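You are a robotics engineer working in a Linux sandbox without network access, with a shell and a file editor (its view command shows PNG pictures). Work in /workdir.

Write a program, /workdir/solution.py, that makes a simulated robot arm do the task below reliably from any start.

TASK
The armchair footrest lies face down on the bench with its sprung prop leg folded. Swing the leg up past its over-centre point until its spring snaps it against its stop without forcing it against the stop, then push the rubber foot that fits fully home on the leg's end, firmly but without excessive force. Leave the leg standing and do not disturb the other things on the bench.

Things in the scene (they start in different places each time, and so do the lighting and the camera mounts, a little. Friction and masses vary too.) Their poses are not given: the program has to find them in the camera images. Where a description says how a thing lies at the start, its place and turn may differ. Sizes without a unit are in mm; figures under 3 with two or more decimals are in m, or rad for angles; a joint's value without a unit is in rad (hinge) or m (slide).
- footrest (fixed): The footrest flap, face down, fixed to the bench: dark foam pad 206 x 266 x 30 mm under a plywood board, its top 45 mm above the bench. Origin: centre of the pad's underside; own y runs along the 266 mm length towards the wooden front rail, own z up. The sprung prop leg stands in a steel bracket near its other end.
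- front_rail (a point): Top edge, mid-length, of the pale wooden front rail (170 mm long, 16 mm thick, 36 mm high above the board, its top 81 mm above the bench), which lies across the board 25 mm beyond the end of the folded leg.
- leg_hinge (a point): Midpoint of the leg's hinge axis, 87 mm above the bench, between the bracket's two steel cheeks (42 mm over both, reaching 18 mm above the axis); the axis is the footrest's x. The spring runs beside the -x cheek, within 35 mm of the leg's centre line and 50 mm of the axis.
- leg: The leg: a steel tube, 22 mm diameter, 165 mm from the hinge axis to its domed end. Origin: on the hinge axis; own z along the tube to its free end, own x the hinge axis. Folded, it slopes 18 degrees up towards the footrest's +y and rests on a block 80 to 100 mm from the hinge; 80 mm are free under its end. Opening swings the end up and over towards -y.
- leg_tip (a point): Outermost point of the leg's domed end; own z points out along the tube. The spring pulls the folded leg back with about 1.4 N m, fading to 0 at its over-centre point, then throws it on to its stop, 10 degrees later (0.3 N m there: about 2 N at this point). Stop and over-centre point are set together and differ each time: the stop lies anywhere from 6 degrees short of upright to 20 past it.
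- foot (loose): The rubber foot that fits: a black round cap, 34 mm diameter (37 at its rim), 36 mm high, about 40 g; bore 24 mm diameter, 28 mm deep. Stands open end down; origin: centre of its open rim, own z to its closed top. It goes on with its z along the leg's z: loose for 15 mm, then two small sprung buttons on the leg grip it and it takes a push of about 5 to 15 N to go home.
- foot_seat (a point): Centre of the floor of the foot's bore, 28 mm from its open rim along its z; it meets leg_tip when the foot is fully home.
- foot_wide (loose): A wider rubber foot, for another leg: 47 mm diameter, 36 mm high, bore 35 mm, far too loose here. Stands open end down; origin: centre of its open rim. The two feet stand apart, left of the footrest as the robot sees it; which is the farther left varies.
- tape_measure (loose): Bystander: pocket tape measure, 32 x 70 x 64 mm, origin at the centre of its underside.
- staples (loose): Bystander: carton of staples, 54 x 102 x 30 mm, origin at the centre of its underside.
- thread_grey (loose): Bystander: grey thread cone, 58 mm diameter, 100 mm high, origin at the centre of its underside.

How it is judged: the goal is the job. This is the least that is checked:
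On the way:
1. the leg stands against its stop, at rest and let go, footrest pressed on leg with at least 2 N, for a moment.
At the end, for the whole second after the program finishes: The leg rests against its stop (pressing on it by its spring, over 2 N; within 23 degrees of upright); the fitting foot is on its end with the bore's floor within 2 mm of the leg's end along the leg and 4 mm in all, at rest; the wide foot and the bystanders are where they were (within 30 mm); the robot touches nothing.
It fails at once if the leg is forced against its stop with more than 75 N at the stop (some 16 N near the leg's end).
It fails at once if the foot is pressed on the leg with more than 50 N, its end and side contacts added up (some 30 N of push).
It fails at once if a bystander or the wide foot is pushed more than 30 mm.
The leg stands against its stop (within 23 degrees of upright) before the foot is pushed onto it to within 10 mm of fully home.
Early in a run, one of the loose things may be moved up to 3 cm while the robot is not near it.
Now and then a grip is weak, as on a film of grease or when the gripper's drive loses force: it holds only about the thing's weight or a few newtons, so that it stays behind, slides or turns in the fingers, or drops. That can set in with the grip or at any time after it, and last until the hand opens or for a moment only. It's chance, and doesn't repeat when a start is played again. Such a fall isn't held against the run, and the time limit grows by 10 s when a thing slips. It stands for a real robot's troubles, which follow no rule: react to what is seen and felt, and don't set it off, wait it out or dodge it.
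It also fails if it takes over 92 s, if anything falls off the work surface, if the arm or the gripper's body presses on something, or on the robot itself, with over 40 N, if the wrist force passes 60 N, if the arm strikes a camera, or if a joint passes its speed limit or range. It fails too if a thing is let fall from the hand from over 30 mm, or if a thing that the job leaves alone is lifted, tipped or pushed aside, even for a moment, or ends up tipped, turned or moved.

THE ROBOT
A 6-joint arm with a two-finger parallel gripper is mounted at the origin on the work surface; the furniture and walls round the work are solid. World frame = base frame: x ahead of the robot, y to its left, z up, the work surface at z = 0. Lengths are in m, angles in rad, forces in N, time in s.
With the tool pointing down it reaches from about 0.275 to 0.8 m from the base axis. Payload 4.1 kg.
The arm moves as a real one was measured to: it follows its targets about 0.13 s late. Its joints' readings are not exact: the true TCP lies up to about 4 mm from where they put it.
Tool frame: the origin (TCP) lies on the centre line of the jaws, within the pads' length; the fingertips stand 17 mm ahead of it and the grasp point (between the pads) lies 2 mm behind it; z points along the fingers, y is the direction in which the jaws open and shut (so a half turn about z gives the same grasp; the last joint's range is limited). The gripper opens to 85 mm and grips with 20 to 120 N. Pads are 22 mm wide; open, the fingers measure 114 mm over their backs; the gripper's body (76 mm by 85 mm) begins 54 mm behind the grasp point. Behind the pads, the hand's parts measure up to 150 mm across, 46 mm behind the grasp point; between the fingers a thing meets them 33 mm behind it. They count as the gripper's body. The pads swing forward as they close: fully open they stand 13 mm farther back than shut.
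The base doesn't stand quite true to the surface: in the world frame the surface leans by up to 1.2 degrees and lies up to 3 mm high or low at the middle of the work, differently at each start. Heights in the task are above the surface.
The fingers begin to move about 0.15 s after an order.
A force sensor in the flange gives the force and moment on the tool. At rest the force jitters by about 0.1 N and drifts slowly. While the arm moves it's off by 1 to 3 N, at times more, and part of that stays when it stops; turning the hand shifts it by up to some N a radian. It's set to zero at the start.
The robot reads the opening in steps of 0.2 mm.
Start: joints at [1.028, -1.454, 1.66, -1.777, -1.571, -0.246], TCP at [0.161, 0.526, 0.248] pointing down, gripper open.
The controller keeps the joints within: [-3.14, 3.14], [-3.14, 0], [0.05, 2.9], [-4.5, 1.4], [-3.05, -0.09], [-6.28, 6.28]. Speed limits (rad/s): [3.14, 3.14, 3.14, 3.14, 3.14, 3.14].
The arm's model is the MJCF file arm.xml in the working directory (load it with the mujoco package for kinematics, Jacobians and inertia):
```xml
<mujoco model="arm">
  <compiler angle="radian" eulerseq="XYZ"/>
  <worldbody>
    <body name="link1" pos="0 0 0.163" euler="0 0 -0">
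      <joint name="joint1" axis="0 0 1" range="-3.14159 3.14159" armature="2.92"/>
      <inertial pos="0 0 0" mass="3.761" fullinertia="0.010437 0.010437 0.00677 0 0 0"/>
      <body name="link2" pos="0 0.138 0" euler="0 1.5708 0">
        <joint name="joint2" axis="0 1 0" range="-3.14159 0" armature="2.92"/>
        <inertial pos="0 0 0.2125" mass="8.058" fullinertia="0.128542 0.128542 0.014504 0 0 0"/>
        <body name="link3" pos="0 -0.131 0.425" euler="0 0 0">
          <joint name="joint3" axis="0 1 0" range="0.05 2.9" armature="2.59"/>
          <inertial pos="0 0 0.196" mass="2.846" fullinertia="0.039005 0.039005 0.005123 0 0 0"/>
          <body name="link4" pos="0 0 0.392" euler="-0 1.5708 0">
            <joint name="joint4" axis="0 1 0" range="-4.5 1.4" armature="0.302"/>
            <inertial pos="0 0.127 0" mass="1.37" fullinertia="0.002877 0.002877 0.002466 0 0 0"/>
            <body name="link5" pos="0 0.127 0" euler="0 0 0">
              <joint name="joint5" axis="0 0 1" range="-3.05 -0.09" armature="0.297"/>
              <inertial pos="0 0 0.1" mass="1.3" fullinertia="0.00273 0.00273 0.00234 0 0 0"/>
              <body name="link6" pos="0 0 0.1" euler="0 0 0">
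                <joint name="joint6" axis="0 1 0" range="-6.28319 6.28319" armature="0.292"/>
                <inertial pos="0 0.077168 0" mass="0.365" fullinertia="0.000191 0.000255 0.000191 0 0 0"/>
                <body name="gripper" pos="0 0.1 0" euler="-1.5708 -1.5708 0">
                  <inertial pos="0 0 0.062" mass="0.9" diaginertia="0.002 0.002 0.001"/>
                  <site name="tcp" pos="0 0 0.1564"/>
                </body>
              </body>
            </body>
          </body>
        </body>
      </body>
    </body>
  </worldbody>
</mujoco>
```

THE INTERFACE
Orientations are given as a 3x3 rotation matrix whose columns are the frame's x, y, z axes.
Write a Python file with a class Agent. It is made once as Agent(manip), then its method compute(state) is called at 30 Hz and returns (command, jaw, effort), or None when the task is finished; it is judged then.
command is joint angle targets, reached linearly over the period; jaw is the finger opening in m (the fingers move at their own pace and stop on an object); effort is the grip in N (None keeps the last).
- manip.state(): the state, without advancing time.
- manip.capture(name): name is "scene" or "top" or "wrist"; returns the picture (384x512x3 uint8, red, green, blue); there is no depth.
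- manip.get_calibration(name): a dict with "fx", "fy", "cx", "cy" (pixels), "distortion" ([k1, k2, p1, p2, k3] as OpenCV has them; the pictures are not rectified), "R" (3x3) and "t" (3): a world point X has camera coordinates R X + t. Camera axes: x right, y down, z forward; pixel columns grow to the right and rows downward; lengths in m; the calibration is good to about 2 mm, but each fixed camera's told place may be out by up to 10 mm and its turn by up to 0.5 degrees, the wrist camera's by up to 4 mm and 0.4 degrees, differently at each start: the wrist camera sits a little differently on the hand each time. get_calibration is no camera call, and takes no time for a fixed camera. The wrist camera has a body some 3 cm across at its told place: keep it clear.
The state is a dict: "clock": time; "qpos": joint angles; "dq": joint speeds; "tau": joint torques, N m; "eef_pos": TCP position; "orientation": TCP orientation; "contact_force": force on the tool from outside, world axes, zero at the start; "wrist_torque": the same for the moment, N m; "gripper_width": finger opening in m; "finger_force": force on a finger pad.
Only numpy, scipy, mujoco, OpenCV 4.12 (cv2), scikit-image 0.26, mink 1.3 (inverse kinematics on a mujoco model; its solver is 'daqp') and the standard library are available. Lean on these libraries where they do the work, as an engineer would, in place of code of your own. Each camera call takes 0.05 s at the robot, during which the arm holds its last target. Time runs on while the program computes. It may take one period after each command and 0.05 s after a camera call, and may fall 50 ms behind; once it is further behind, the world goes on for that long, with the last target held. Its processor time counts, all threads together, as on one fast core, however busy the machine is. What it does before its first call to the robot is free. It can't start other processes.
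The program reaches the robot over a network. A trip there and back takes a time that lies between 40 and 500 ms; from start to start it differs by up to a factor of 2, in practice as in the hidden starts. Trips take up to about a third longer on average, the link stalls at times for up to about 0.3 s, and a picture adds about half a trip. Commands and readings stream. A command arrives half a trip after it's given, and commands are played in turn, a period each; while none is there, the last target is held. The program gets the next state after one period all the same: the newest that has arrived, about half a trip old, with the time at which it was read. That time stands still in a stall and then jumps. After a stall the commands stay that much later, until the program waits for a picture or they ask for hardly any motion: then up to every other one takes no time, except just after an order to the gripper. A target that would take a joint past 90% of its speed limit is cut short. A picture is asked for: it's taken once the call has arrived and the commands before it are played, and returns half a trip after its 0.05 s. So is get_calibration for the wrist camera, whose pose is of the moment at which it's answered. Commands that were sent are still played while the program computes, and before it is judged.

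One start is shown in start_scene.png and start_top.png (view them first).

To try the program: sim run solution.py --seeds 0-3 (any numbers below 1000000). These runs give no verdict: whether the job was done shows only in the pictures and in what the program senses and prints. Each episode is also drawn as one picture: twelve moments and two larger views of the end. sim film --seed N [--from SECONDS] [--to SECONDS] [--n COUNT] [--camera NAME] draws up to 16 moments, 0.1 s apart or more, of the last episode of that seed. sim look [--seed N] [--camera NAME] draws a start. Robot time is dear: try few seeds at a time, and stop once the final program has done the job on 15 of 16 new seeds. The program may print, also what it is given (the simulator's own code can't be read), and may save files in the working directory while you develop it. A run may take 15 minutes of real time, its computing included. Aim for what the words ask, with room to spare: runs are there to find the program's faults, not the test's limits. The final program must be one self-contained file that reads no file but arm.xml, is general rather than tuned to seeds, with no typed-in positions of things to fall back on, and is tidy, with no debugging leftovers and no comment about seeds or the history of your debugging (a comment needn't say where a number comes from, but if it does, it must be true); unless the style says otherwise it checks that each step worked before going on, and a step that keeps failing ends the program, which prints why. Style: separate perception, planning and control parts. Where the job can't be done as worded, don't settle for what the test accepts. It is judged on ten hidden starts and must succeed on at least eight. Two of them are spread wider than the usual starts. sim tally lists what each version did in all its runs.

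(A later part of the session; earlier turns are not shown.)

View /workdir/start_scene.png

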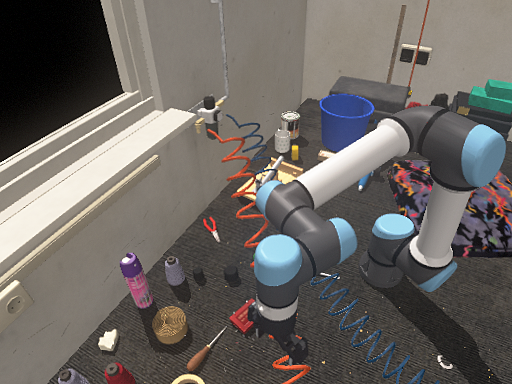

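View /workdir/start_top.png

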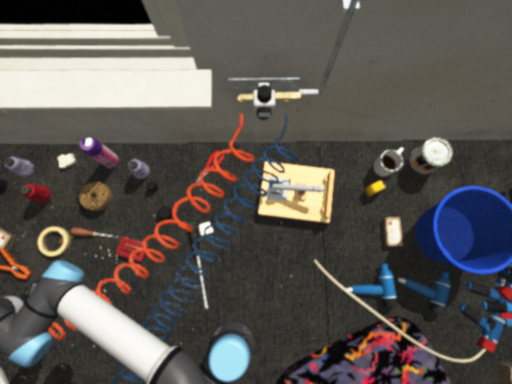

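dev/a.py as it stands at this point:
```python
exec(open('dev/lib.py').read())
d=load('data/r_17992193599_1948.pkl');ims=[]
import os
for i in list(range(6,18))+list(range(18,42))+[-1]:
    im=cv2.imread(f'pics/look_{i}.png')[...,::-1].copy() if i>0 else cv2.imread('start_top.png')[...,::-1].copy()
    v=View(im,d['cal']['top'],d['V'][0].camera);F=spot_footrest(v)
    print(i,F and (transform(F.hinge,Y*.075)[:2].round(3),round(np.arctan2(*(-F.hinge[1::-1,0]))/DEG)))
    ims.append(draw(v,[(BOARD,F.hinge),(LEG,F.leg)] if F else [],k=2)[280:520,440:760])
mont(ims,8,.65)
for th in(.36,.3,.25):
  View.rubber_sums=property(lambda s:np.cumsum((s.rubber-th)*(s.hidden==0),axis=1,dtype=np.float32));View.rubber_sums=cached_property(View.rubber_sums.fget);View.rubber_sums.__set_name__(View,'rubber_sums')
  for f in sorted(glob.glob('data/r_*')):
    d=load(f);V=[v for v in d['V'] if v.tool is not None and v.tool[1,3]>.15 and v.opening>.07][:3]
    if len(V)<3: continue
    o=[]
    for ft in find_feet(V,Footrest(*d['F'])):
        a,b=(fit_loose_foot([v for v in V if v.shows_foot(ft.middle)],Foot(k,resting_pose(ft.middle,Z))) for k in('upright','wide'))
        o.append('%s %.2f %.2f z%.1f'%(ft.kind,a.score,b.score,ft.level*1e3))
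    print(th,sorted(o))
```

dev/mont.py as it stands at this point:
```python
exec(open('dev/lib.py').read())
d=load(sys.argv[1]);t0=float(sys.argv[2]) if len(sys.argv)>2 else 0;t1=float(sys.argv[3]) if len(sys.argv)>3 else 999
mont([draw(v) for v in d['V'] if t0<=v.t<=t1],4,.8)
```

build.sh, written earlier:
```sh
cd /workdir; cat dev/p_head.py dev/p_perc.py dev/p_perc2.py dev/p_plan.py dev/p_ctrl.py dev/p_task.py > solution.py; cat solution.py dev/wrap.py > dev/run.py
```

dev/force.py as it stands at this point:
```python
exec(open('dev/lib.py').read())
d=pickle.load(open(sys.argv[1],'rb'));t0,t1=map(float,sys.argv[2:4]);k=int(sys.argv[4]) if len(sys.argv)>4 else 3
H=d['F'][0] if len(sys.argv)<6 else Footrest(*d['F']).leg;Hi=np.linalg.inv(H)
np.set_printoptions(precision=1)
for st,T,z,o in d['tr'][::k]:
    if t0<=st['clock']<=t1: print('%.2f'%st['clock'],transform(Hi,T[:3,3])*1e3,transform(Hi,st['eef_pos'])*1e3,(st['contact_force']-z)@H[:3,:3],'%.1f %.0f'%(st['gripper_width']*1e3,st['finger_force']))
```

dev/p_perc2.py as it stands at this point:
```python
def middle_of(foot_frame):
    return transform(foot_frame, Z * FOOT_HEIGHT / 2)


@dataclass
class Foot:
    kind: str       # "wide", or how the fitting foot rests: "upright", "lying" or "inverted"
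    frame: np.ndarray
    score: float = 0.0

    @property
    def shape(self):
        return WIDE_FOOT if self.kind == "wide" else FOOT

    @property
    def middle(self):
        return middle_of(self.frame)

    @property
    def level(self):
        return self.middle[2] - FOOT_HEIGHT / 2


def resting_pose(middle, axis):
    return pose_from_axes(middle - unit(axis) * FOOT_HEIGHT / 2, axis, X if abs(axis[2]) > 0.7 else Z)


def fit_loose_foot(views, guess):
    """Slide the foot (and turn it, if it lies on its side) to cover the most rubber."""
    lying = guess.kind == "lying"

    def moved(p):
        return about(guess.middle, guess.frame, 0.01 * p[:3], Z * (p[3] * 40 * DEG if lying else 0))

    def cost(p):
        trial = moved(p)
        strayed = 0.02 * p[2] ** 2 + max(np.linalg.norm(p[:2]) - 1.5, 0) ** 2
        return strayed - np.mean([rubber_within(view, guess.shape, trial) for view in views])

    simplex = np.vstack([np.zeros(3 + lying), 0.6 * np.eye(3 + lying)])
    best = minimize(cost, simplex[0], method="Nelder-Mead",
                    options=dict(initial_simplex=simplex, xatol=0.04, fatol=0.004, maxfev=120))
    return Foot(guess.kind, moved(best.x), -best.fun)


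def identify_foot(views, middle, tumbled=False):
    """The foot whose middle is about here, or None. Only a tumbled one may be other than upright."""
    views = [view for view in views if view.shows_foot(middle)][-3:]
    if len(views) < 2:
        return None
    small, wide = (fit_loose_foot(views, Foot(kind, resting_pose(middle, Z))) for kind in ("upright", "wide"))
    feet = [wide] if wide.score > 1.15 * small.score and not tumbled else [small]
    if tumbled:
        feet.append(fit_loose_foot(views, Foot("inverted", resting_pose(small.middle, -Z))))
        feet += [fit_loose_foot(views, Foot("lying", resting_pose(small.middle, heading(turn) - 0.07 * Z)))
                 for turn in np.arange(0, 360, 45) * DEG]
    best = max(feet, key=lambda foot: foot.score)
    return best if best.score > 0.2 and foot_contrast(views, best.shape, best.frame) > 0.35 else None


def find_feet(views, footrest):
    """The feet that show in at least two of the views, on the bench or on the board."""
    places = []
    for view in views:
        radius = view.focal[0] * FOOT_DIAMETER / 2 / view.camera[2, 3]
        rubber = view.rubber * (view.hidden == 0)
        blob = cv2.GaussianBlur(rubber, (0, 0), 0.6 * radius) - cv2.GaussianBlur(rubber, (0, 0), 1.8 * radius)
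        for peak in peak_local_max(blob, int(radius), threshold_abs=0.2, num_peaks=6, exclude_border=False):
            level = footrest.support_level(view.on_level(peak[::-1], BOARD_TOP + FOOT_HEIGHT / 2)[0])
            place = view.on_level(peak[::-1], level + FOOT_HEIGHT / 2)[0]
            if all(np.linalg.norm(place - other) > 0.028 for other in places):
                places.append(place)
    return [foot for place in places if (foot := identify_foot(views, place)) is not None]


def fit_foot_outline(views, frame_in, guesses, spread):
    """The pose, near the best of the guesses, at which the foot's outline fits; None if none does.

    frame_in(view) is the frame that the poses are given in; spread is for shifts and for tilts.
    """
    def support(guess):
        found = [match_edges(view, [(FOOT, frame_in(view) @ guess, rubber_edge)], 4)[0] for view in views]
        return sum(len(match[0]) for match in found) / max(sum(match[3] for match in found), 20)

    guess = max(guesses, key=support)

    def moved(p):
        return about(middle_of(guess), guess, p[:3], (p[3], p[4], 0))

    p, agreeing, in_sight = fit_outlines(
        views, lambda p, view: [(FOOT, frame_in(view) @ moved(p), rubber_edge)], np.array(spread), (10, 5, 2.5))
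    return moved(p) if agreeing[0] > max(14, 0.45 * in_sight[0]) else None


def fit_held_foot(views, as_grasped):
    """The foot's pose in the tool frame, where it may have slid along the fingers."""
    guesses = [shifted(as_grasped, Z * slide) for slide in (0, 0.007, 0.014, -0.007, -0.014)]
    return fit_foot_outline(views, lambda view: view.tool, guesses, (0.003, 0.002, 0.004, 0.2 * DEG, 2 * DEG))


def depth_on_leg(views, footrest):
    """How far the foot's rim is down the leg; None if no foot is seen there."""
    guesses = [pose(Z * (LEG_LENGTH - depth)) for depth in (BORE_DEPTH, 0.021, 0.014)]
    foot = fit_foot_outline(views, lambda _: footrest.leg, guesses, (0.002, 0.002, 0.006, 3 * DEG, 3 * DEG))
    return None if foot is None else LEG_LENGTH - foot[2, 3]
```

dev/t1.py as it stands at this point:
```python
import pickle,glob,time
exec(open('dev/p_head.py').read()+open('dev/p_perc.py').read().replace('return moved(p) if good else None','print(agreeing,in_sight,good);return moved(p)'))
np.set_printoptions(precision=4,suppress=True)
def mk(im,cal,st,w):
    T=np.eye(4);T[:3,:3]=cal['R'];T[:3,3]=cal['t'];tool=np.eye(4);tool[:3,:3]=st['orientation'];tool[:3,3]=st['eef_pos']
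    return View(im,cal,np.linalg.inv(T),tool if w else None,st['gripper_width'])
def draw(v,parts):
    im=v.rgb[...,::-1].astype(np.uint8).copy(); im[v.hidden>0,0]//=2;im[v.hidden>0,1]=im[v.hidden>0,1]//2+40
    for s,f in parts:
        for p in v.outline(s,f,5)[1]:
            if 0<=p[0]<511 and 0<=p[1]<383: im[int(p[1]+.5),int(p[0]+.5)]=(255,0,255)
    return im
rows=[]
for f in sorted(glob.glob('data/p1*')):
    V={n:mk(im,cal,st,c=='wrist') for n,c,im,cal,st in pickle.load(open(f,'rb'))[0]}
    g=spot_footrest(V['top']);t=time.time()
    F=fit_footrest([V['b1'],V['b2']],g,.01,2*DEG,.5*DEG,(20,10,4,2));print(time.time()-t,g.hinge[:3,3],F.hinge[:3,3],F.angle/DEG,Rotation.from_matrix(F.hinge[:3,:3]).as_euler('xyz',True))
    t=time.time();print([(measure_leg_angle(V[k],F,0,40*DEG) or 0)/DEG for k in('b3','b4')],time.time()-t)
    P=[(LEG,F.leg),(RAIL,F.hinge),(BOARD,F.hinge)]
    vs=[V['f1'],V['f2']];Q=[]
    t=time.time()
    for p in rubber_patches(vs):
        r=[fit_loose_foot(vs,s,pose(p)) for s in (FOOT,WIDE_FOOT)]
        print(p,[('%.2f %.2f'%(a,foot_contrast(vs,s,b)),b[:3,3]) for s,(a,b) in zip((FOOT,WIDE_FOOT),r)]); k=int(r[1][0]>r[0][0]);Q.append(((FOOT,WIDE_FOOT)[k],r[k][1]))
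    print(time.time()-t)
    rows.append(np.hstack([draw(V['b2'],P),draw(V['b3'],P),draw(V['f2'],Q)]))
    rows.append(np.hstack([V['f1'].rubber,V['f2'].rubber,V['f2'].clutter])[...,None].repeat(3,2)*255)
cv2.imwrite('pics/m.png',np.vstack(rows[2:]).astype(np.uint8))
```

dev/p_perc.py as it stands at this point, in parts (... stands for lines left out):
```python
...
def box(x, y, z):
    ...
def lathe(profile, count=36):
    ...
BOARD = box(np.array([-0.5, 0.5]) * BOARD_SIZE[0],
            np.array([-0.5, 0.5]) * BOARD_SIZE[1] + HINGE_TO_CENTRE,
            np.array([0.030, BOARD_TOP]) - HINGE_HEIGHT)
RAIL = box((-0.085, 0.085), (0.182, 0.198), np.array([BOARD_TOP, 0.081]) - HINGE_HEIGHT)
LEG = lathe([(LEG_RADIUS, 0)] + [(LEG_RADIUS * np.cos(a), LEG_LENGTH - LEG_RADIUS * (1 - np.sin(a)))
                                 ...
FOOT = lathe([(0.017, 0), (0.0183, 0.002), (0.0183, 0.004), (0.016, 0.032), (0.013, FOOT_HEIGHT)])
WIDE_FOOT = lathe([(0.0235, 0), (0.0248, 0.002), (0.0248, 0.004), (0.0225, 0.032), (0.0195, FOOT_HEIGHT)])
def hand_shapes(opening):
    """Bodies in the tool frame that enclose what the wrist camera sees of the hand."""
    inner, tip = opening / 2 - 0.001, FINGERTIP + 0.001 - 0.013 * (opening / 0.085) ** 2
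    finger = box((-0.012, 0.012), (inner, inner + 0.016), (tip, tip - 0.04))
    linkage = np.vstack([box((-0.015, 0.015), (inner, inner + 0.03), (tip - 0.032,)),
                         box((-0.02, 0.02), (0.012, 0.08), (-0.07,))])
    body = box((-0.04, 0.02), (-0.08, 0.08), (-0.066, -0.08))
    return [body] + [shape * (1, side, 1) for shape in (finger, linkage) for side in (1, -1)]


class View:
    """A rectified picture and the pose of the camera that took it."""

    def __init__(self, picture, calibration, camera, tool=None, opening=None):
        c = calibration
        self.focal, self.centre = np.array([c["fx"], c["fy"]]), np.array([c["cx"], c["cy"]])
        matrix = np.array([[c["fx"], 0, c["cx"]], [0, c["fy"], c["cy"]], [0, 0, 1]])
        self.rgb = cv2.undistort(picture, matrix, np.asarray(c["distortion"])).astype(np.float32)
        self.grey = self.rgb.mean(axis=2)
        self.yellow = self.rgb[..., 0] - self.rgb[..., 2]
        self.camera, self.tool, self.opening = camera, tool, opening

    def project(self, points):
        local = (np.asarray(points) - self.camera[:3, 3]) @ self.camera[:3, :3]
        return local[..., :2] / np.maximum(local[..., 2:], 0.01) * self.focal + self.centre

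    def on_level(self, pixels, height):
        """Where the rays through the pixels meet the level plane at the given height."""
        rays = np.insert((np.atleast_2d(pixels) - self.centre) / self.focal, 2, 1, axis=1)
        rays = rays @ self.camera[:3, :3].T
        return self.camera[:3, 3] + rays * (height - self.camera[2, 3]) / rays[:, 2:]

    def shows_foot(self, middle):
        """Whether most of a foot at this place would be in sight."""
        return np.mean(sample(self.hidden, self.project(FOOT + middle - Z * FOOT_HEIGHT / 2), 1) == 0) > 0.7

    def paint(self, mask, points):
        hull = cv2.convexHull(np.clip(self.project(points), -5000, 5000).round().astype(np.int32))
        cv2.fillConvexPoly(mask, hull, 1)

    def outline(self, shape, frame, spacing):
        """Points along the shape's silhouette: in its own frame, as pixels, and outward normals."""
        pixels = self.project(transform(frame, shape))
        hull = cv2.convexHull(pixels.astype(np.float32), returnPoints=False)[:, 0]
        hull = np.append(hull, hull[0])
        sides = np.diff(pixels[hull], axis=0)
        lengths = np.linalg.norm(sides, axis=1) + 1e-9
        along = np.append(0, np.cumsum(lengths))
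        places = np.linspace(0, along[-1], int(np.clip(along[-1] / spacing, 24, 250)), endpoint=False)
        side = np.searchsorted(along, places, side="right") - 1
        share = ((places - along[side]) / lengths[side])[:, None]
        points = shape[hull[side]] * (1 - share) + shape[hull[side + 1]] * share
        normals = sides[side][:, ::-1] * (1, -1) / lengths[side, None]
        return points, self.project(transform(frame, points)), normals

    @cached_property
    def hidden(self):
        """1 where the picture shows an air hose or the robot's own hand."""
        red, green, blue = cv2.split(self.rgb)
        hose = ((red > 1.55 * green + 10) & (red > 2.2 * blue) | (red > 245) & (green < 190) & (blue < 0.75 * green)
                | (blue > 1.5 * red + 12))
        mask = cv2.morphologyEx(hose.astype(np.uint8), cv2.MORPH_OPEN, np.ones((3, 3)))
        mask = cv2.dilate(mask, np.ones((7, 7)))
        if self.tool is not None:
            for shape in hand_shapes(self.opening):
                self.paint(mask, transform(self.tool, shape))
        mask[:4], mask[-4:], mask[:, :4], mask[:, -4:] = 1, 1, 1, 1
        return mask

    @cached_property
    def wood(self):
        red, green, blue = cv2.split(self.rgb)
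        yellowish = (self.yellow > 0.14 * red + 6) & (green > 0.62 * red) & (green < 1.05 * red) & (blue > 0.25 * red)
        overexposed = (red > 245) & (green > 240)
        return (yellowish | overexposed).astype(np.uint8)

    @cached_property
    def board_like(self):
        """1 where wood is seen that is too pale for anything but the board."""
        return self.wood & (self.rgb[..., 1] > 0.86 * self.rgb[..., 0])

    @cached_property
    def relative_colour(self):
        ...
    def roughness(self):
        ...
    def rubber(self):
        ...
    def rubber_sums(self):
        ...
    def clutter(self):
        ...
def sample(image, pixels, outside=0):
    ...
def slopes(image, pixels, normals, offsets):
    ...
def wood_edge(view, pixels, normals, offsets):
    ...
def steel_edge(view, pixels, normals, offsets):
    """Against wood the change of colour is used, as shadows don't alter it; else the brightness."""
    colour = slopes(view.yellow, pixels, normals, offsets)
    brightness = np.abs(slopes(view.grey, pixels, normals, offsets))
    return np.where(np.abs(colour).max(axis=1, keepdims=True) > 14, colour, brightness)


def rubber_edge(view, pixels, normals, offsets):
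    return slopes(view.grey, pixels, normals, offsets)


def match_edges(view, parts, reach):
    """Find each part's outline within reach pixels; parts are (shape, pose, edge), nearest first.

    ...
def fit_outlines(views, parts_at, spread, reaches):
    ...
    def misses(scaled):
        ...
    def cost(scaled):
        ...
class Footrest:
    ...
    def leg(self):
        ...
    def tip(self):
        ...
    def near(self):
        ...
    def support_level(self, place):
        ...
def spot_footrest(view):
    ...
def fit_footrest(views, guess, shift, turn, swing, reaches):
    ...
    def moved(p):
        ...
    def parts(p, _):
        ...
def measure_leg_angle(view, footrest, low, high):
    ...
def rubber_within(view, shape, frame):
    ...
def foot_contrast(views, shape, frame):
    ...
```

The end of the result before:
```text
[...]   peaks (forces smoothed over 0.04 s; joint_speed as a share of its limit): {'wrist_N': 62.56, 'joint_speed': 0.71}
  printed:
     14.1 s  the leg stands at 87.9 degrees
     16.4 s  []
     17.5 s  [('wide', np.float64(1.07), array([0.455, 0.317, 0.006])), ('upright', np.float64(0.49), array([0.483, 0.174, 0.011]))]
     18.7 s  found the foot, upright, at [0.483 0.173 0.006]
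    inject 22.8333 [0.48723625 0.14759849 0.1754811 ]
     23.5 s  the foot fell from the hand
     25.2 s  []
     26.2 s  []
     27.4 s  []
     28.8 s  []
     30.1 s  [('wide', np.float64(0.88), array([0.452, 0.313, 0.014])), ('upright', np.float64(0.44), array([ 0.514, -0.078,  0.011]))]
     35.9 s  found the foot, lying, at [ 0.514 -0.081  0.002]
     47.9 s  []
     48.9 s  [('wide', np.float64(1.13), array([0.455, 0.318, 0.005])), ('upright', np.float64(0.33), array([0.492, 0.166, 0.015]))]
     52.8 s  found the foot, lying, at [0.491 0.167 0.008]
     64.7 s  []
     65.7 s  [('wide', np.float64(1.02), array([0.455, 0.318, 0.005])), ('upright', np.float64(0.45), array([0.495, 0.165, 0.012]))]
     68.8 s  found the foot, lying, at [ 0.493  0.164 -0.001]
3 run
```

```bash
cd /workdir; ls -t data | head -4; cat > dev/a.py <<'E'
exec(open('dev/lib.py').read())
ims=[]
fs=sorted(glob.glob('data/r_*'))
for f in fs[-4:]:
    d=load(f);import re
    for t,m in d['msgs']:
        if m.startswith('found') and t>24:
            mid=np.array([float(x) for x in m.split('[')[1][:-1].split()])+(0,0,.007);print(f,t,mid)
            r=[]
            for v in [v for v in d['V'] if v.t<=t+.01][-3:]:
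                c=v.project(mid).astype(int);sl=np.s_[max(c[1]-45,0):c[1]+45,c[0]-45:c[0]+45]
                a=v.rgb[sl][...,::-1];a=np.clip(a*200/np.percentile(a,90),0,255)
                r+=[cv2.resize(a.astype(np.uint8),(270,270),interpolation=cv2.INTER_CUBIC),cv2.resize((v.rubber[sl][...,None].repeat(3,2)*255).astype(np.uint8),(270,270))]
            ims+=r
mont(ims,6)
E
python3 dev/a.py; python3 dev/force.py data/r_17992205680_2497.pkl 23.5 26.5 3
```

View /workdir/pics/m.png

```bash
cd /workdir; sim film --seed 9 --from 24.4 --to 30 --n 16 --camera top;  sim film --seed 10 --from 23.6 --to 36.3 --n 16 --camera top
```

```text
r_17992207118_2543.pkl
r_17992205680_2497.pkl
r_17992202417_2398.pkl
r_17992202285_2397.pkl
data/r_17992205680_2497.pkl 32.7333 [0.53  0.308 0.012]
data/r_17992205680_2497.pkl 49.0 [0.539 0.315 0.015]
data/r_17992205680_2497.pkl 64.9667 [0.545 0.32  0.012]
23.52 [-199.  -443.2  -14. ] [-197.9 -443.2  -10.2] [-3.6  1.6 -6.5] 54.0 0
23.62 [-199.  -443.2  -14. ] [-198.7 -443.2  -13.3] [-2.7  1.  -4.9] 54.0 0
23.73 [-199.  -443.2  -14. ] [-198.9 -443.2  -13.9] [-2.8  0.8 -4.5] 54.0 0
23.82 [-199.  -443.2  -15.4] [-199.  -443.2  -14. ] [0.1 0.  0.2] 54.0 0
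23.93 [-199.1 -443.2  -22.1] [-199.  -443.2  -14. ] [0.1 0.  0.2] 54.0 0
24.02 [-199.2 -443.3  -32.9] [-199.1 -443.2  -14.4] [0.2 0.7 0.7] 54.0 0
24.12 [-199.3 -443.3  -45.1] [-199.2 -443.3  -18. ] [-0.6  0.9  1.2] 54.0 0
24.23 [-199.3 -443.4  -55.9] [-199.3 -443.3  -26.2] [-0.2 -0.1 -0.1] 54.0 0
24.32 [-199.4 -443.4  -62.6] [-199.3 -443.3  -37.1] [0.6 0.  0.5] 54.0 0
24.43 [-199.4 -443.4  -64. ] [-199.3 -443.3  -48.6] [-0.7 -0.3 -0.3] 54.0 0
24.52 [-199.4 -443.4  -64. ] [-199.3 -443.3  -57.7] [-0.7  0.1  0.1] 54.0 0
24.62 [-199.4 -443.4  -64. ] [-199.2 -443.3  -62.4] [-0.7 -0.4 -0.4] 54.0 0
24.73 [-199.4 -443.4  -64. ] [-199.3 -443.4  -63.7] [-0.1  0.1 -0.5] 49.4 0
24.82 [-199.4 -443.4  -64. ] [-199.4 -443.4  -63.9] [ 1.9  0.3 10.5] 34.6 23
24.93 [-199.4 -443.4  -64. ] [-199.5 -443.4  -63.7] [1.4 0.7 5.3] 33.6 39
25.02 [-199.4 -443.4  -63.5] [-199.5 -443.4  -63.7] [-1.6  0.2  1.7] 33.6 40
25.12 [-199.3 -443.4  -55.7] [-199.4 -443.4  -63.9] [-0.6  0.2 -0.3] 35.1 5
25.23 [-199.2 -443.3  -41.6] [-199.3 -443.4  -63.8] [-0.6  0.1 -0.5] 33.9 3
25.32 [-199.1 -443.3  -26.5] [-199.1 -443.3  -60.3] [-1.3 -0.5 -1.3] 33.9 2
25.43 [-199.1 -443.2  -16.2] [-199.1 -443.3  -50.4] [-0.7  0.4 -1.1] 33.9 1
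25.52 [-199.  -443.2  -14. ] [-199.2 -443.3  -36.4] [-1.5 -1.6 -1. ] 31.3 2
25.62 [-199.  -443.2  -14. ] [-199.3 -443.3  -23.5] [-1.2 -0.3  0.2] 18.0 0
25.73 [-199.  -443.2  -14. ] [-199.3 -443.3  -16.3] [-0.2  0.1  0.2] 2.0 0
25.82 [-199.  -443.2  -14. ] [-199.2 -443.2  -14.4] [-0.4  0.1 -0.3] 0.0 0
25.93 [-199.  -443.2  -14. ] [-199.1 -443.2  -14.1] [-0.3 -0.4 -0.6] 0.0 0
26.02 [-199.  -443.2  -14. ] [-199.1 -443.2  -14. ] [-0.6 -0.1 -0.4] 0.0 0
26.12 [-199.  -443.2  -14. ] [-199.  -443.2  -14. ] [-0.1 -0.1 -0.4] 0.5 0
26.23 [-199.  -443.2  -14. ] [-199.  -443.2  -14. ] [-0.1 -0.1 -0.2] 14.6 0
26.32 [-199.  -443.2  -14. ] [-199.  -443.2  -14. ] [-0.2 -0.2 -0.2] 29.5 0
26.43 [-199.  -443.2  -14. ] [-199.  -443.2  -14. ] [-0.3 -0.  -0. ] 44.4 0
```

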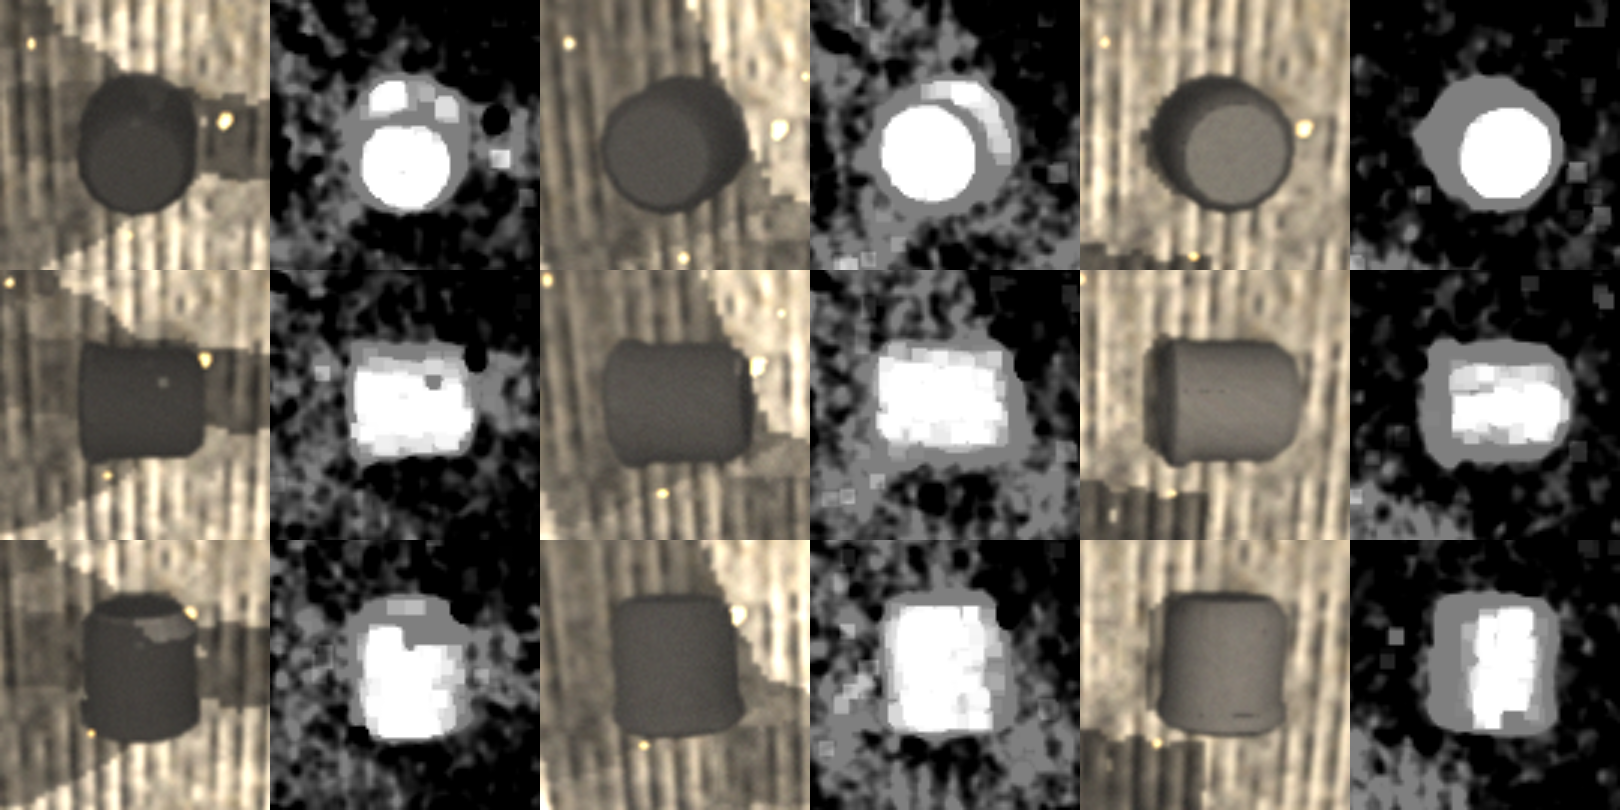

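```text
picture: /workdir/pics/part_0_9.png
picture: /workdir/pics/part_1_10.png
```

View /workdir/pics/part_0_9.png

View /workdir/pics/part_1_10.png

```bash
cd /workdir; python3 dev/mont.py data/r_17992207118_2543.pkl 17; python3 dev/force.py data/r_17992205680_2497.pkl 49 60 5
```

View /workdir/pics/m.png

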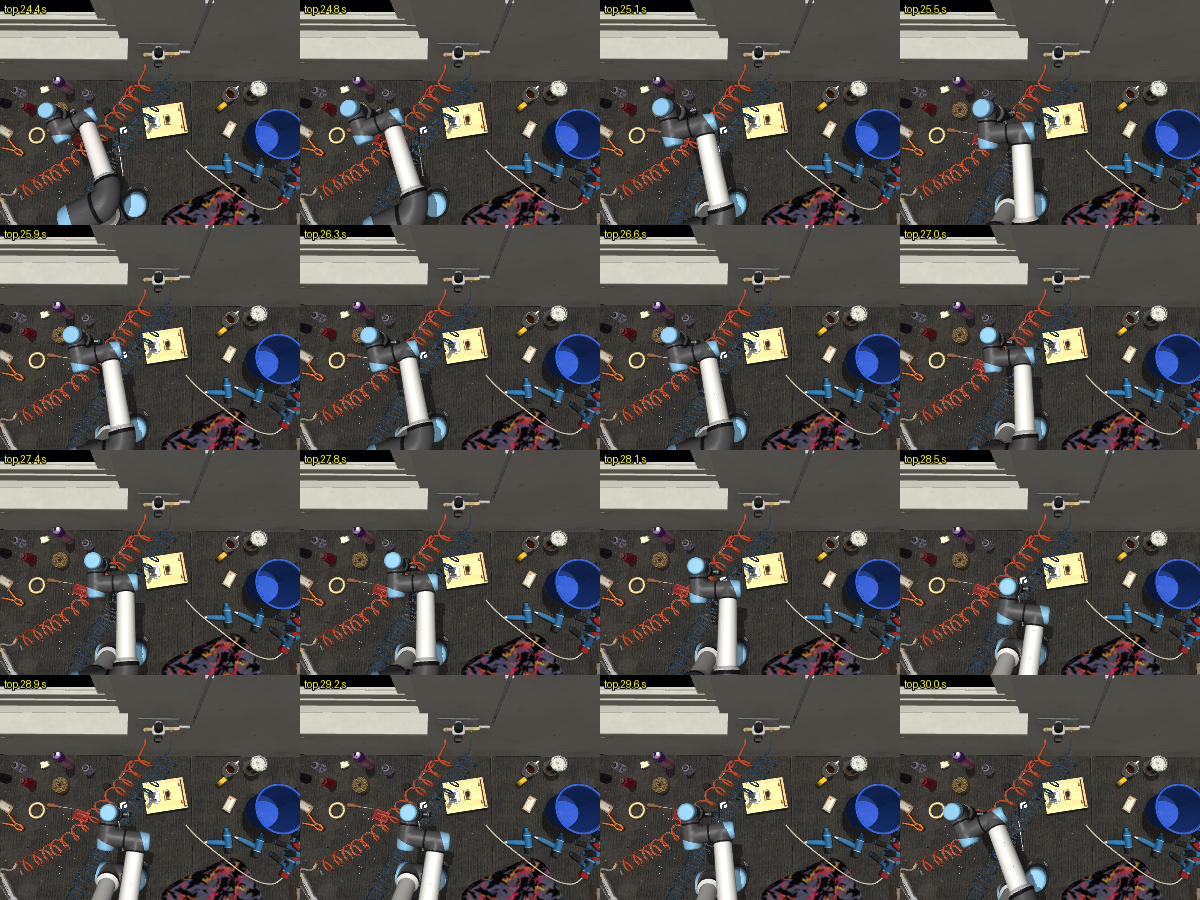

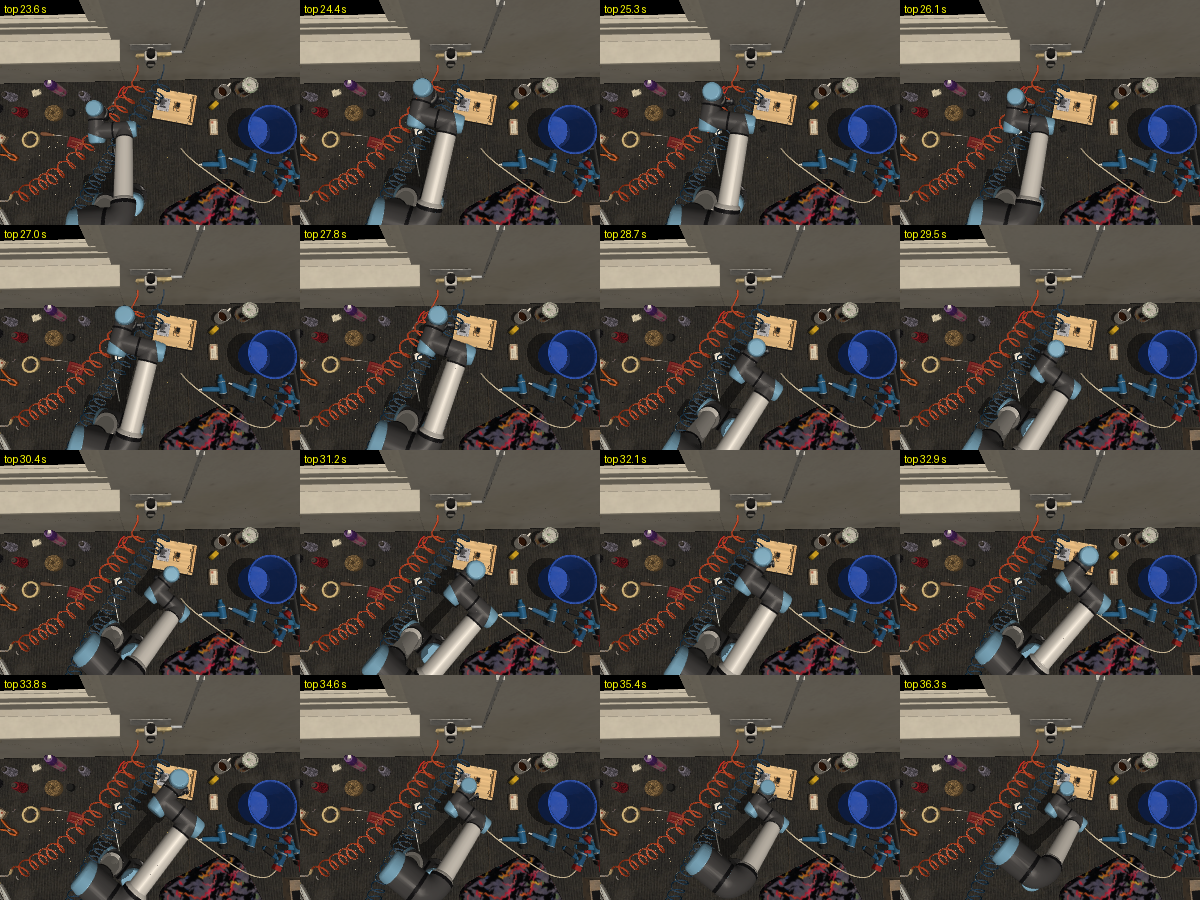

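```text
49.33 [-228.4 -397.5   39.1] [-230.4 -392.6   36.7] [-2.5  9.3  7.2] 85.0 0
49.50 [-223.1 -410.3   45.5] [-230.1 -394.    37.4] [-4.1  9.8  7.1] 85.0 0
49.67 [-216.3 -426.6   53.6] [-227.  -402.4   41.3] [-4.1 10.1  6.2] 85.0 0
49.83 [-210.5 -440.6   60.5] [-221.5 -416.9   48.1] [-2.   9.8  9.2] 85.0 0
50.00 [-207.8 -447.3   63.9] [-215.  -432.6   55.6] [-1.1  8.8  9.3] 85.0 0
50.17 [-207.8 -447.5   50.8] [-209.7 -443.8   61.3] [ 0.9  7.3 10.8] 85.0 0
50.33 [-208.  -447.7   19. ] [-207.9 -447.3   60.5] [ 0.8  8.4 13. ] 85.0 0
50.50 [-208.1 -447.7    7.8] [-208.1 -447.7   37.2] [-0.8  8.8 11.7] 85.0 0
50.67 [-208.2 -447.8  -15.2] [-208.  -447.6   14.5] [ 0.9  8.  10.6] 85.0 0
50.83 [-208.3 -447.8  -18.7] [-208.3 -447.8   -1.8] [-0.5  7.8 12.2] 71.7 0
51.00 [-208.3 -447.8  -18.7] [-208.1 -447.7  -16.8] [0.8 8.3 9.7] 54.0 0
51.17 [-208.3 -447.8  -18.7] [-208.2 -447.8  -18.6] [ 0.5  8.7 10.5] 54.0 0
51.33 [-208.3 -447.8  -21.7] [-208.2 -447.8  -18.7] [ 0.1 -0.1  0.4] 54.0 0
51.50 [-208.4 -447.9  -37.5] [-208.3 -447.8  -19.1] [-0.  -0.   0.5] 54.0 0
51.67 [-208.5 -447.9  -57.3] [-208.4 -447.9  -27.6] [ 0.9 -1.3  1.5] 54.0 0
51.83 [-208.6 -448.   -68.3] [-208.6 -447.9  -45.7] [ 0.5 -1.1 -0.1] 54.0 0
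52.00 [-208.6 -448.   -68.7] [-208.5 -447.9  -62.4] [ 0.6 -0.9 -0.2] 54.0 0
52.16 [-208.6 -448.   -68.7] [-208.5 -448.   -68.1] [-0.5  0.4  0.3] 54.0 0
52.33 [-208.6 -448.   -68.7] [-208.6 -448.   -68.5] [0.8 0.1 1.8] 35.3 40
52.50 [-208.6 -448.   -66.5] [-208.6 -448.   -68.5] [0.7 0.  2. ] 35.3 40
52.67 [-208.4 -447.9  -46.3] [-208.6 -448.   -68.4] [-0.5  0.2 -0.4] 35.3 40
52.83 [-208.3 -447.8  -23.4] [-208.4 -447.9  -59.1] [-0.5 -1.2 -0.7] 35.3 40
53.00 [-208.3 -447.8  -18.7] [-208.5 -447.9  -36.5] [-0.6 -0.9  0.8] 35.3 40
53.17 [-208.3 -447.8  -18.7] [-208.4 -447.9  -21. ] [-0.8  0.2 -0.1] 35.3 40
53.33 [-208.2 -447.8  -14.6] [-208.3 -447.8  -18.8] [-0.6 -0.5 -1. ] 35.3 40
53.50 [-208.  -447.7   22.7] [-208.2 -447.8  -18.4] [-1.  -0.5 -1.8] 35.3 40
53.67 [-207.7 -447.5   59.9] [-208.  -447.7   -0.8] [ 0.1 -1.2 -2.2] 35.3 40
53.83 [-207.7 -447.6   64. ] [-208.3 -447.7   39.2] [-0.9  1.   0.4] 35.3 40
54.00 [-207.8 -448.2   64. ] [-208.  -447.6   61.5] [0.1 0.3 0.6] 35.3 40
54.17 [-208.  -449.2   64. ] [-207.7 -447.6   63.5] [0.1 0.2 0.9] 35.3 40
54.33 [-208.2 -450.6   64. ] [-208.  -448.4   63.3] [ 0.  -1.6 -0.1] 35.3 40
54.50 [-208.5 -452.1   64. ] [-208.3 -449.6   63. ] [-1.  -4.6 -1.7] 35.3 40
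54.67 [-208.7 -453.6   64. ] [-208.6 -451.2   62.8] [-2.9 -5.9 -3.7] 35.3 40
54.83 [-208.9 -454.9   64. ] [-208.9 -452.9   62.9] [-2.6 -9.6 -4.3] 35.3 40
55.00 [-209.1 -455.9   64. ] [-209.2 -454.4   63.1] [-2.5 -8.2 -6.7] 35.3 40
55.17 [-209.2 -456.3   64. ] [-209.4 -455.5   63.4] [-1.9 -9.7 -8.8] 35.3 40
55.33 [-209.2 -456.4   54.8] [-209.4 -456.2   63.6] [-0.8 -9.1 -9.9] 35.3 40
55.50 [-209.6 -456.6    9.3] [-209.4 -456.4   62.3] [-0.4 -9.7 -9.5] 35.3 40
55.67 [-209.9 -456.7  -36.1] [-209.8 -456.7   37.1] [-0.1 -7.6 -9.4] 35.3 40
55.83 [-209.9 -456.8  -45.3] [-210.  -456.8  -10.5] [ -0.9 -10.1 -10. ] 35.3 40
56.00 [-209.9 -456.8  -45.3] [-209.6 -456.6  -40.8] [ -0.1 -10.  -11.5] 35.3 40
56.16 [-209.9 -456.8  -45.3] [-209.8 -456.7  -45.1] [ -0.5  -9.5 -10.5] 35.3 40
56.33 [-209.9 -456.8  -45.7] [-209.9 -456.8  -45.4] [ 0.1 -0.1 -0.1] 35.3 40
56.50 [-210.  -456.8  -49.2] [-209.9 -456.8  -45.4] [ 0.1 -0.3 -0. ] 35.3 40
56.67 [-210.  -456.8  -55.7] [-210.  -456.8  -47. ] [ 0.2 -0.2  0.1] 35.3 40
56.83 [-210.1 -456.8  -63.5] [-210.  -456.8  -51.7] [-0.4  0.8  0.4] 35.3 40
57.00 [-210.1 -456.9  -70.4] [-210.  -456.8  -58.8] [ 0.1  0.6 -0.9] 35.3 40
57.17 [-210.1 -456.9  -74.6] [-210.1 -456.8  -66.3] [ 0.5  1.2 -0. ] 35.3 40
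57.33 [-210.1 -456.9  -75.3] [-210.3 -456.9  -70.4] [14.4 -1.7 37.7] 35.3 60
57.50 [-210.1 -456.9  -75.3] [-210.5 -457.   -70.9] [22.9  0.3 55.9] 35.3 70
57.67 [-210.1 -456.9  -75.3] [-212.4 -455.9  -71.9] [-9.4 10.3 26.6] 53.3 13
57.83 [-210.1 -456.9  -75.3] [-212.4 -455.8  -72.1] [-9.3  9.6 28.1] 53.8 14
58.00 [-210.  -456.8  -53. ] [-212.4 -455.8  -72.1] [-9.4  9.7 28. ] 53.8 14
58.17 [-209.8 -456.7  -19.3] [-210.2 -456.5  -67.9] [ 0.3 -0.3 -2. ] 54.0 0
58.33 [-209.7 -456.6   -6.6] [-210.  -456.8  -37.9] [ 0.6  1.4 -1.2] 54.0 0
58.50 [-209.4 -456.5   33.2] [-209.9 -456.8  -16.3] [ 0.2 -0.7 -0.2] 54.0 0
58.67 [-209.2 -456.4   63. ] [-209.5 -456.5    8.9] [-0.3 -0.7 -2. ] 72.8 0
58.83 [-209.4 -457.5   65.2] [-209.6 -456.6   45.5] [-0.9  0.3  0.6] 85.0 0
59.00 [-210.1 -462.    69.8] [-209.4 -456.8   62.8] [-1.3  0.2  0.4] 85.0 0
59.17 [-211.3 -469.2   77.1] [-209.6 -459.3   66.5] [-0.3 -0.   0.2] 85.0 0
59.33 [-212.7 -478.1   86.3] [-210.3 -464.8   72.2] [-1.3  1.4  2.7] 85.0 0
59.50 [-214.2 -487.4   95.8] [-211.5 -472.6   80.3] [-1.4  1.1  4.1] 85.0 0
59.67 [-215.6 -495.8  104.4] [-213.  -481.6   89.6] [-3.5  3.4  5.2] 85.0 0
59.83 [-216.6 -502.   110.7] [-214.6 -490.6   98.8] [-3.   5.4  6.7] 85.0 0
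60.00 [-217.1 -505.2  114. ] [-215.9 -498.2  106.7] [-4.1  7.8  8.3] 85.0 0
```

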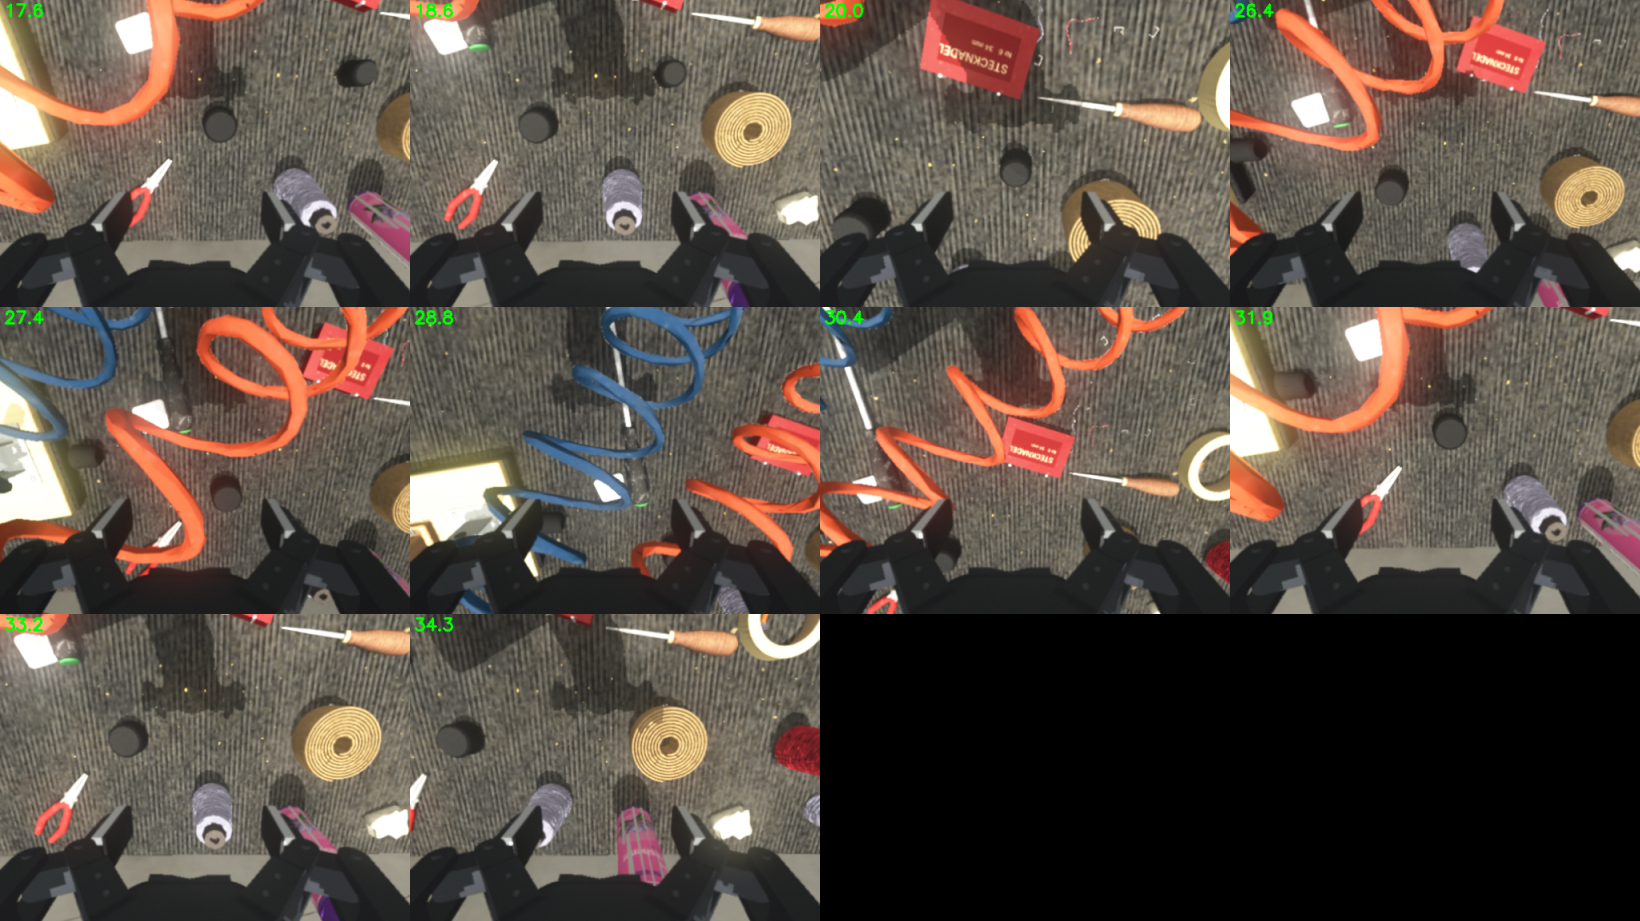

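```bash
cd /workdir; python3 - <<'E'
exec(open('dev/ed.py').read())
cut('dev/p_perc2.py','def fit_loose_foot','def find_feet','''def fit_loose_foot(views, guess):
    """Slide the foot to where it covers the most rubber."""
    def cost(p):
        trial = shifted(guess.frame, 0.01 * p)
        strayed = 0.02 * p[2] ** 2 + max(np.linalg.norm(p[:2]) - 1.5, 0) ** 2
        return strayed - np.mean([rubber_within(view, guess.shape, trial) for view in views])

    simplex = np.vstack([np.zeros(3), 0.6 * np.eye(3)])
    best = minimize(cost, simplex[0], method="Nelder-Mead",
                    options=dict(initial_simplex=simplex, xatol=0.04, fatol=0.004, maxfev=120))
    return Foot(guess.kind, shifted(guess.frame, 0.01 * best.x), -best.fun)


def identify_foot(views, middle):
    """The foot whose middle is about here, taken to be upright; None if there is none."""
    views = [view for view in views if view.shows_foot(middle)][-3:]
    if len(views) < 2:
        return None
    small, wide = (fit_loose_foot(views, Foot(kind, resting_pose(middle, Z))) for kind in ("upright", "wide"))
    best = wide if wide.score > 1.15 * small.score else small
    return best if best.score > 0.2 and foot_contrast(views, best.shape, best.frame) > 0.35 else None


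def edge_support(views, frame):
    """0 to 1: how well the foot's outlines in this pose lie on edges that are dark inside."""
    steps = []
    for view in views:
        _, pixels, normals = view.outline(FOOT, frame, 2)
        seen = sample(view.hidden, pixels, 1) == 0
        steps.extend(np.tanh(rubber_edge(view, pixels, normals, np.zeros(1))[seen, 0] / 20))
    return np.sum(steps) / max(len(steps), 50)


def fit_posture(views, middle, level):
    """How the fitting foot rests at about this place, from its edges in close views."""
    views = [view for view in views if view.shows_foot(middle)][-3:]
    middle = np.append(middle[:2], level + FOOT_HEIGHT / 2)

    def fitted(kind, axis, reaches):
        guess = resting_pose(middle, axis)
        spread = np.array([0.004, 0.004, 0.003, 20 * DEG if kind == "lying" else DEG])

        def moved(p):
            return about(middle, guess, p[:3], Z * p[3])

        frame = moved(fit_outlines(views, lambda p, _: [(FOOT, moved(p), rubber_edge)], spread, reaches)[0])
        return Foot(kind, frame, edge_support(views, frame))

    feet = [fitted("upright", Z, (7, 4, 2)), fitted("inverted", -Z, (7, 4, 2))]
    feet += [fitted("lying", heading(turn) - 0.07 * Z, (7, 4, 2)) for turn in np.arange(0, 360, 45) * DEG]
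    DBG.append(feet)
    return max(feet, key=lambda foot: foot.score)


DBG = []
''')
sub('dev/p_perc.py',('''    return slopes(view.grey, pixels, normals, offsets)


def match''','''    return slopes(view.log_grey, pixels, normals, offsets)


def match'''),
('''    @cached_property
    def roughness(self):
        light = cv2.GaussianBlur(np.log(self.grey + 8), (0, 0), 0.6)
''','''    @cached_property
    def log_grey(self):
        """Brightness in per cent steps, so that contrast is the same in shadow as in light."""
        return 100 * np.log(self.grey + 8)

    @cached_property
    def roughness(self):
        light = cv2.GaussianBlur(self.log_grey / 100, (0, 0), 0.6)
'''))
sub('dev/p_perc2.py',("(FOOT, frame_in(view) @ guess, rubber_edge)","(FOOT, frame_in(view) @ guess, dark_edge)"),("(FOOT, frame_in(view) @ moved(p), rubber_edge)","(FOOT, frame_in(view) @ moved(p), dark_edge)"))
sub('dev/p_perc.py',("def rubber_edge(view, pixels, normals, offsets):\n",'''def dark_edge(view, pixels, normals, offsets):
    """A foot against the board or the wall."""
    return slopes(view.grey, pixels, normals, offsets)


def rubber_edge(view, pixels, normals, offsets):
    """A foot against the mat, lit or not."""
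'''))
E
sh dev/build.sh; cat > dev/post.py <<'E'
exec(open('dev/lib.py').read())
ims=[]
for f in sorted(glob.glob('data/r_*'))[int(sys.argv[1]):]:
    d=load(f)
    for t,m in d['msgs']:
        if m.startswith('found'):
            mid=np.array([float(x) for x in m.split('[')[1].split(']')[0].split()]);mid[2]=.018
            V=[v for v in d['V'] if v.t<=t+.01 and v.tool is not None]
            t0=time.time();ft=fit_posture(V,mid,0);o=DBG[-1]
            print(f[-9:],'%.0f'%t,ft.kind,'lvl %.1f'%(ft.level*1e3),' '.join('%.2f'%x.score+('' if x.kind!='lying' else '@%d'%(np.arctan2(x.frame[1,2],x.frame[0,2])/DEG%360)) for x in o),'%.1fs'%(time.time()-t0))
            if t>24:
              for v in [v for v in V if v.shows_foot(mid)][-3:]:
                c=np.clip(v.project(mid).astype(int),45,[466,338])*3;a=draw(v,[(FOOT,ft.frame)],k=3)[c[1]-135:c[1]+135,c[0]-135:c[0]+135];ims.append(np.clip(a*(200/np.percentile(a,90)),0,255).astype(np.uint8))
mont(ims,6)
E
python3 dev/post.py 0
```

View /workdir/pics/m.png

```text
_1952.pkl 20 upright lvl 7.5 0.88 0.85 0.50@352 0.37@41 0.49@93 0.45@127 0.53@176 0.48@224 0.45@265 0.47@311 1.0s
_1951.pkl 27 upright lvl 7.0 0.86 0.76 0.55@349 0.37@37 0.55@85 0.40@140 0.54@179 0.41@221 0.60@272 0.37@318 1.1s
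_2362.pkl 20 upright lvl 4.1 0.94 0.83 0.26@10 0.38@46 0.51@96 0.51@133 0.37@178 0.35@237 0.37@278 0.45@315 0.8s
_2361.pkl 21 upright lvl -0.8 0.87 0.82 0.49@355 0.39@47 0.48@86 0.35@135 0.54@183 0.50@226 0.47@257 0.33@317 0.9s
_2397.pkl 20 upright lvl -2.8 0.80 0.70 0.36@3 0.33@48 0.32@92 0.47@132 0.32@178 0.34@226 0.31@273 0.47@316 0.9s
_2398.pkl 23 upright lvl -2.0 0.77 0.73 0.51@356 0.28@35 0.53@96 0.52@115 0.53@180 0.40@220 0.71@272 0.48@303 0.9s
_2497.pkl 23 upright lvl -0.6 0.93 0.87 0.58@357 0.52@59 0.46@72 0.45@135 0.60@177 0.49@230 0.44@256 0.42@323 0.7s
_2497.pkl 33 upright lvl 0.2 0.93 0.82 0.42@357 0.40@51 0.34@89 0.45@138 0.48@181 0.43@225 0.42@270 0.38@309 0.6s
_2497.pkl 49 lying lvl -2.4 0.25 0.32 0.37@357 0.21@51 0.83@90 0.23@129 0.44@184 0.22@223 0.60@273 0.25@314 0.8s
_2497.pkl 65 lying lvl -2.1 0.34 0.25 0.64@355 0.26@51 0.31@84 0.19@141 0.83@180 0.16@225 0.36@273 0.26@311 0.9s
_2543.pkl 20 upright lvl -1.2 0.83 0.74 0.43@0 0.42@51 0.51@88 0.34@125 0.49@184 0.37@227 0.54@270 0.38@311 1.1s
```

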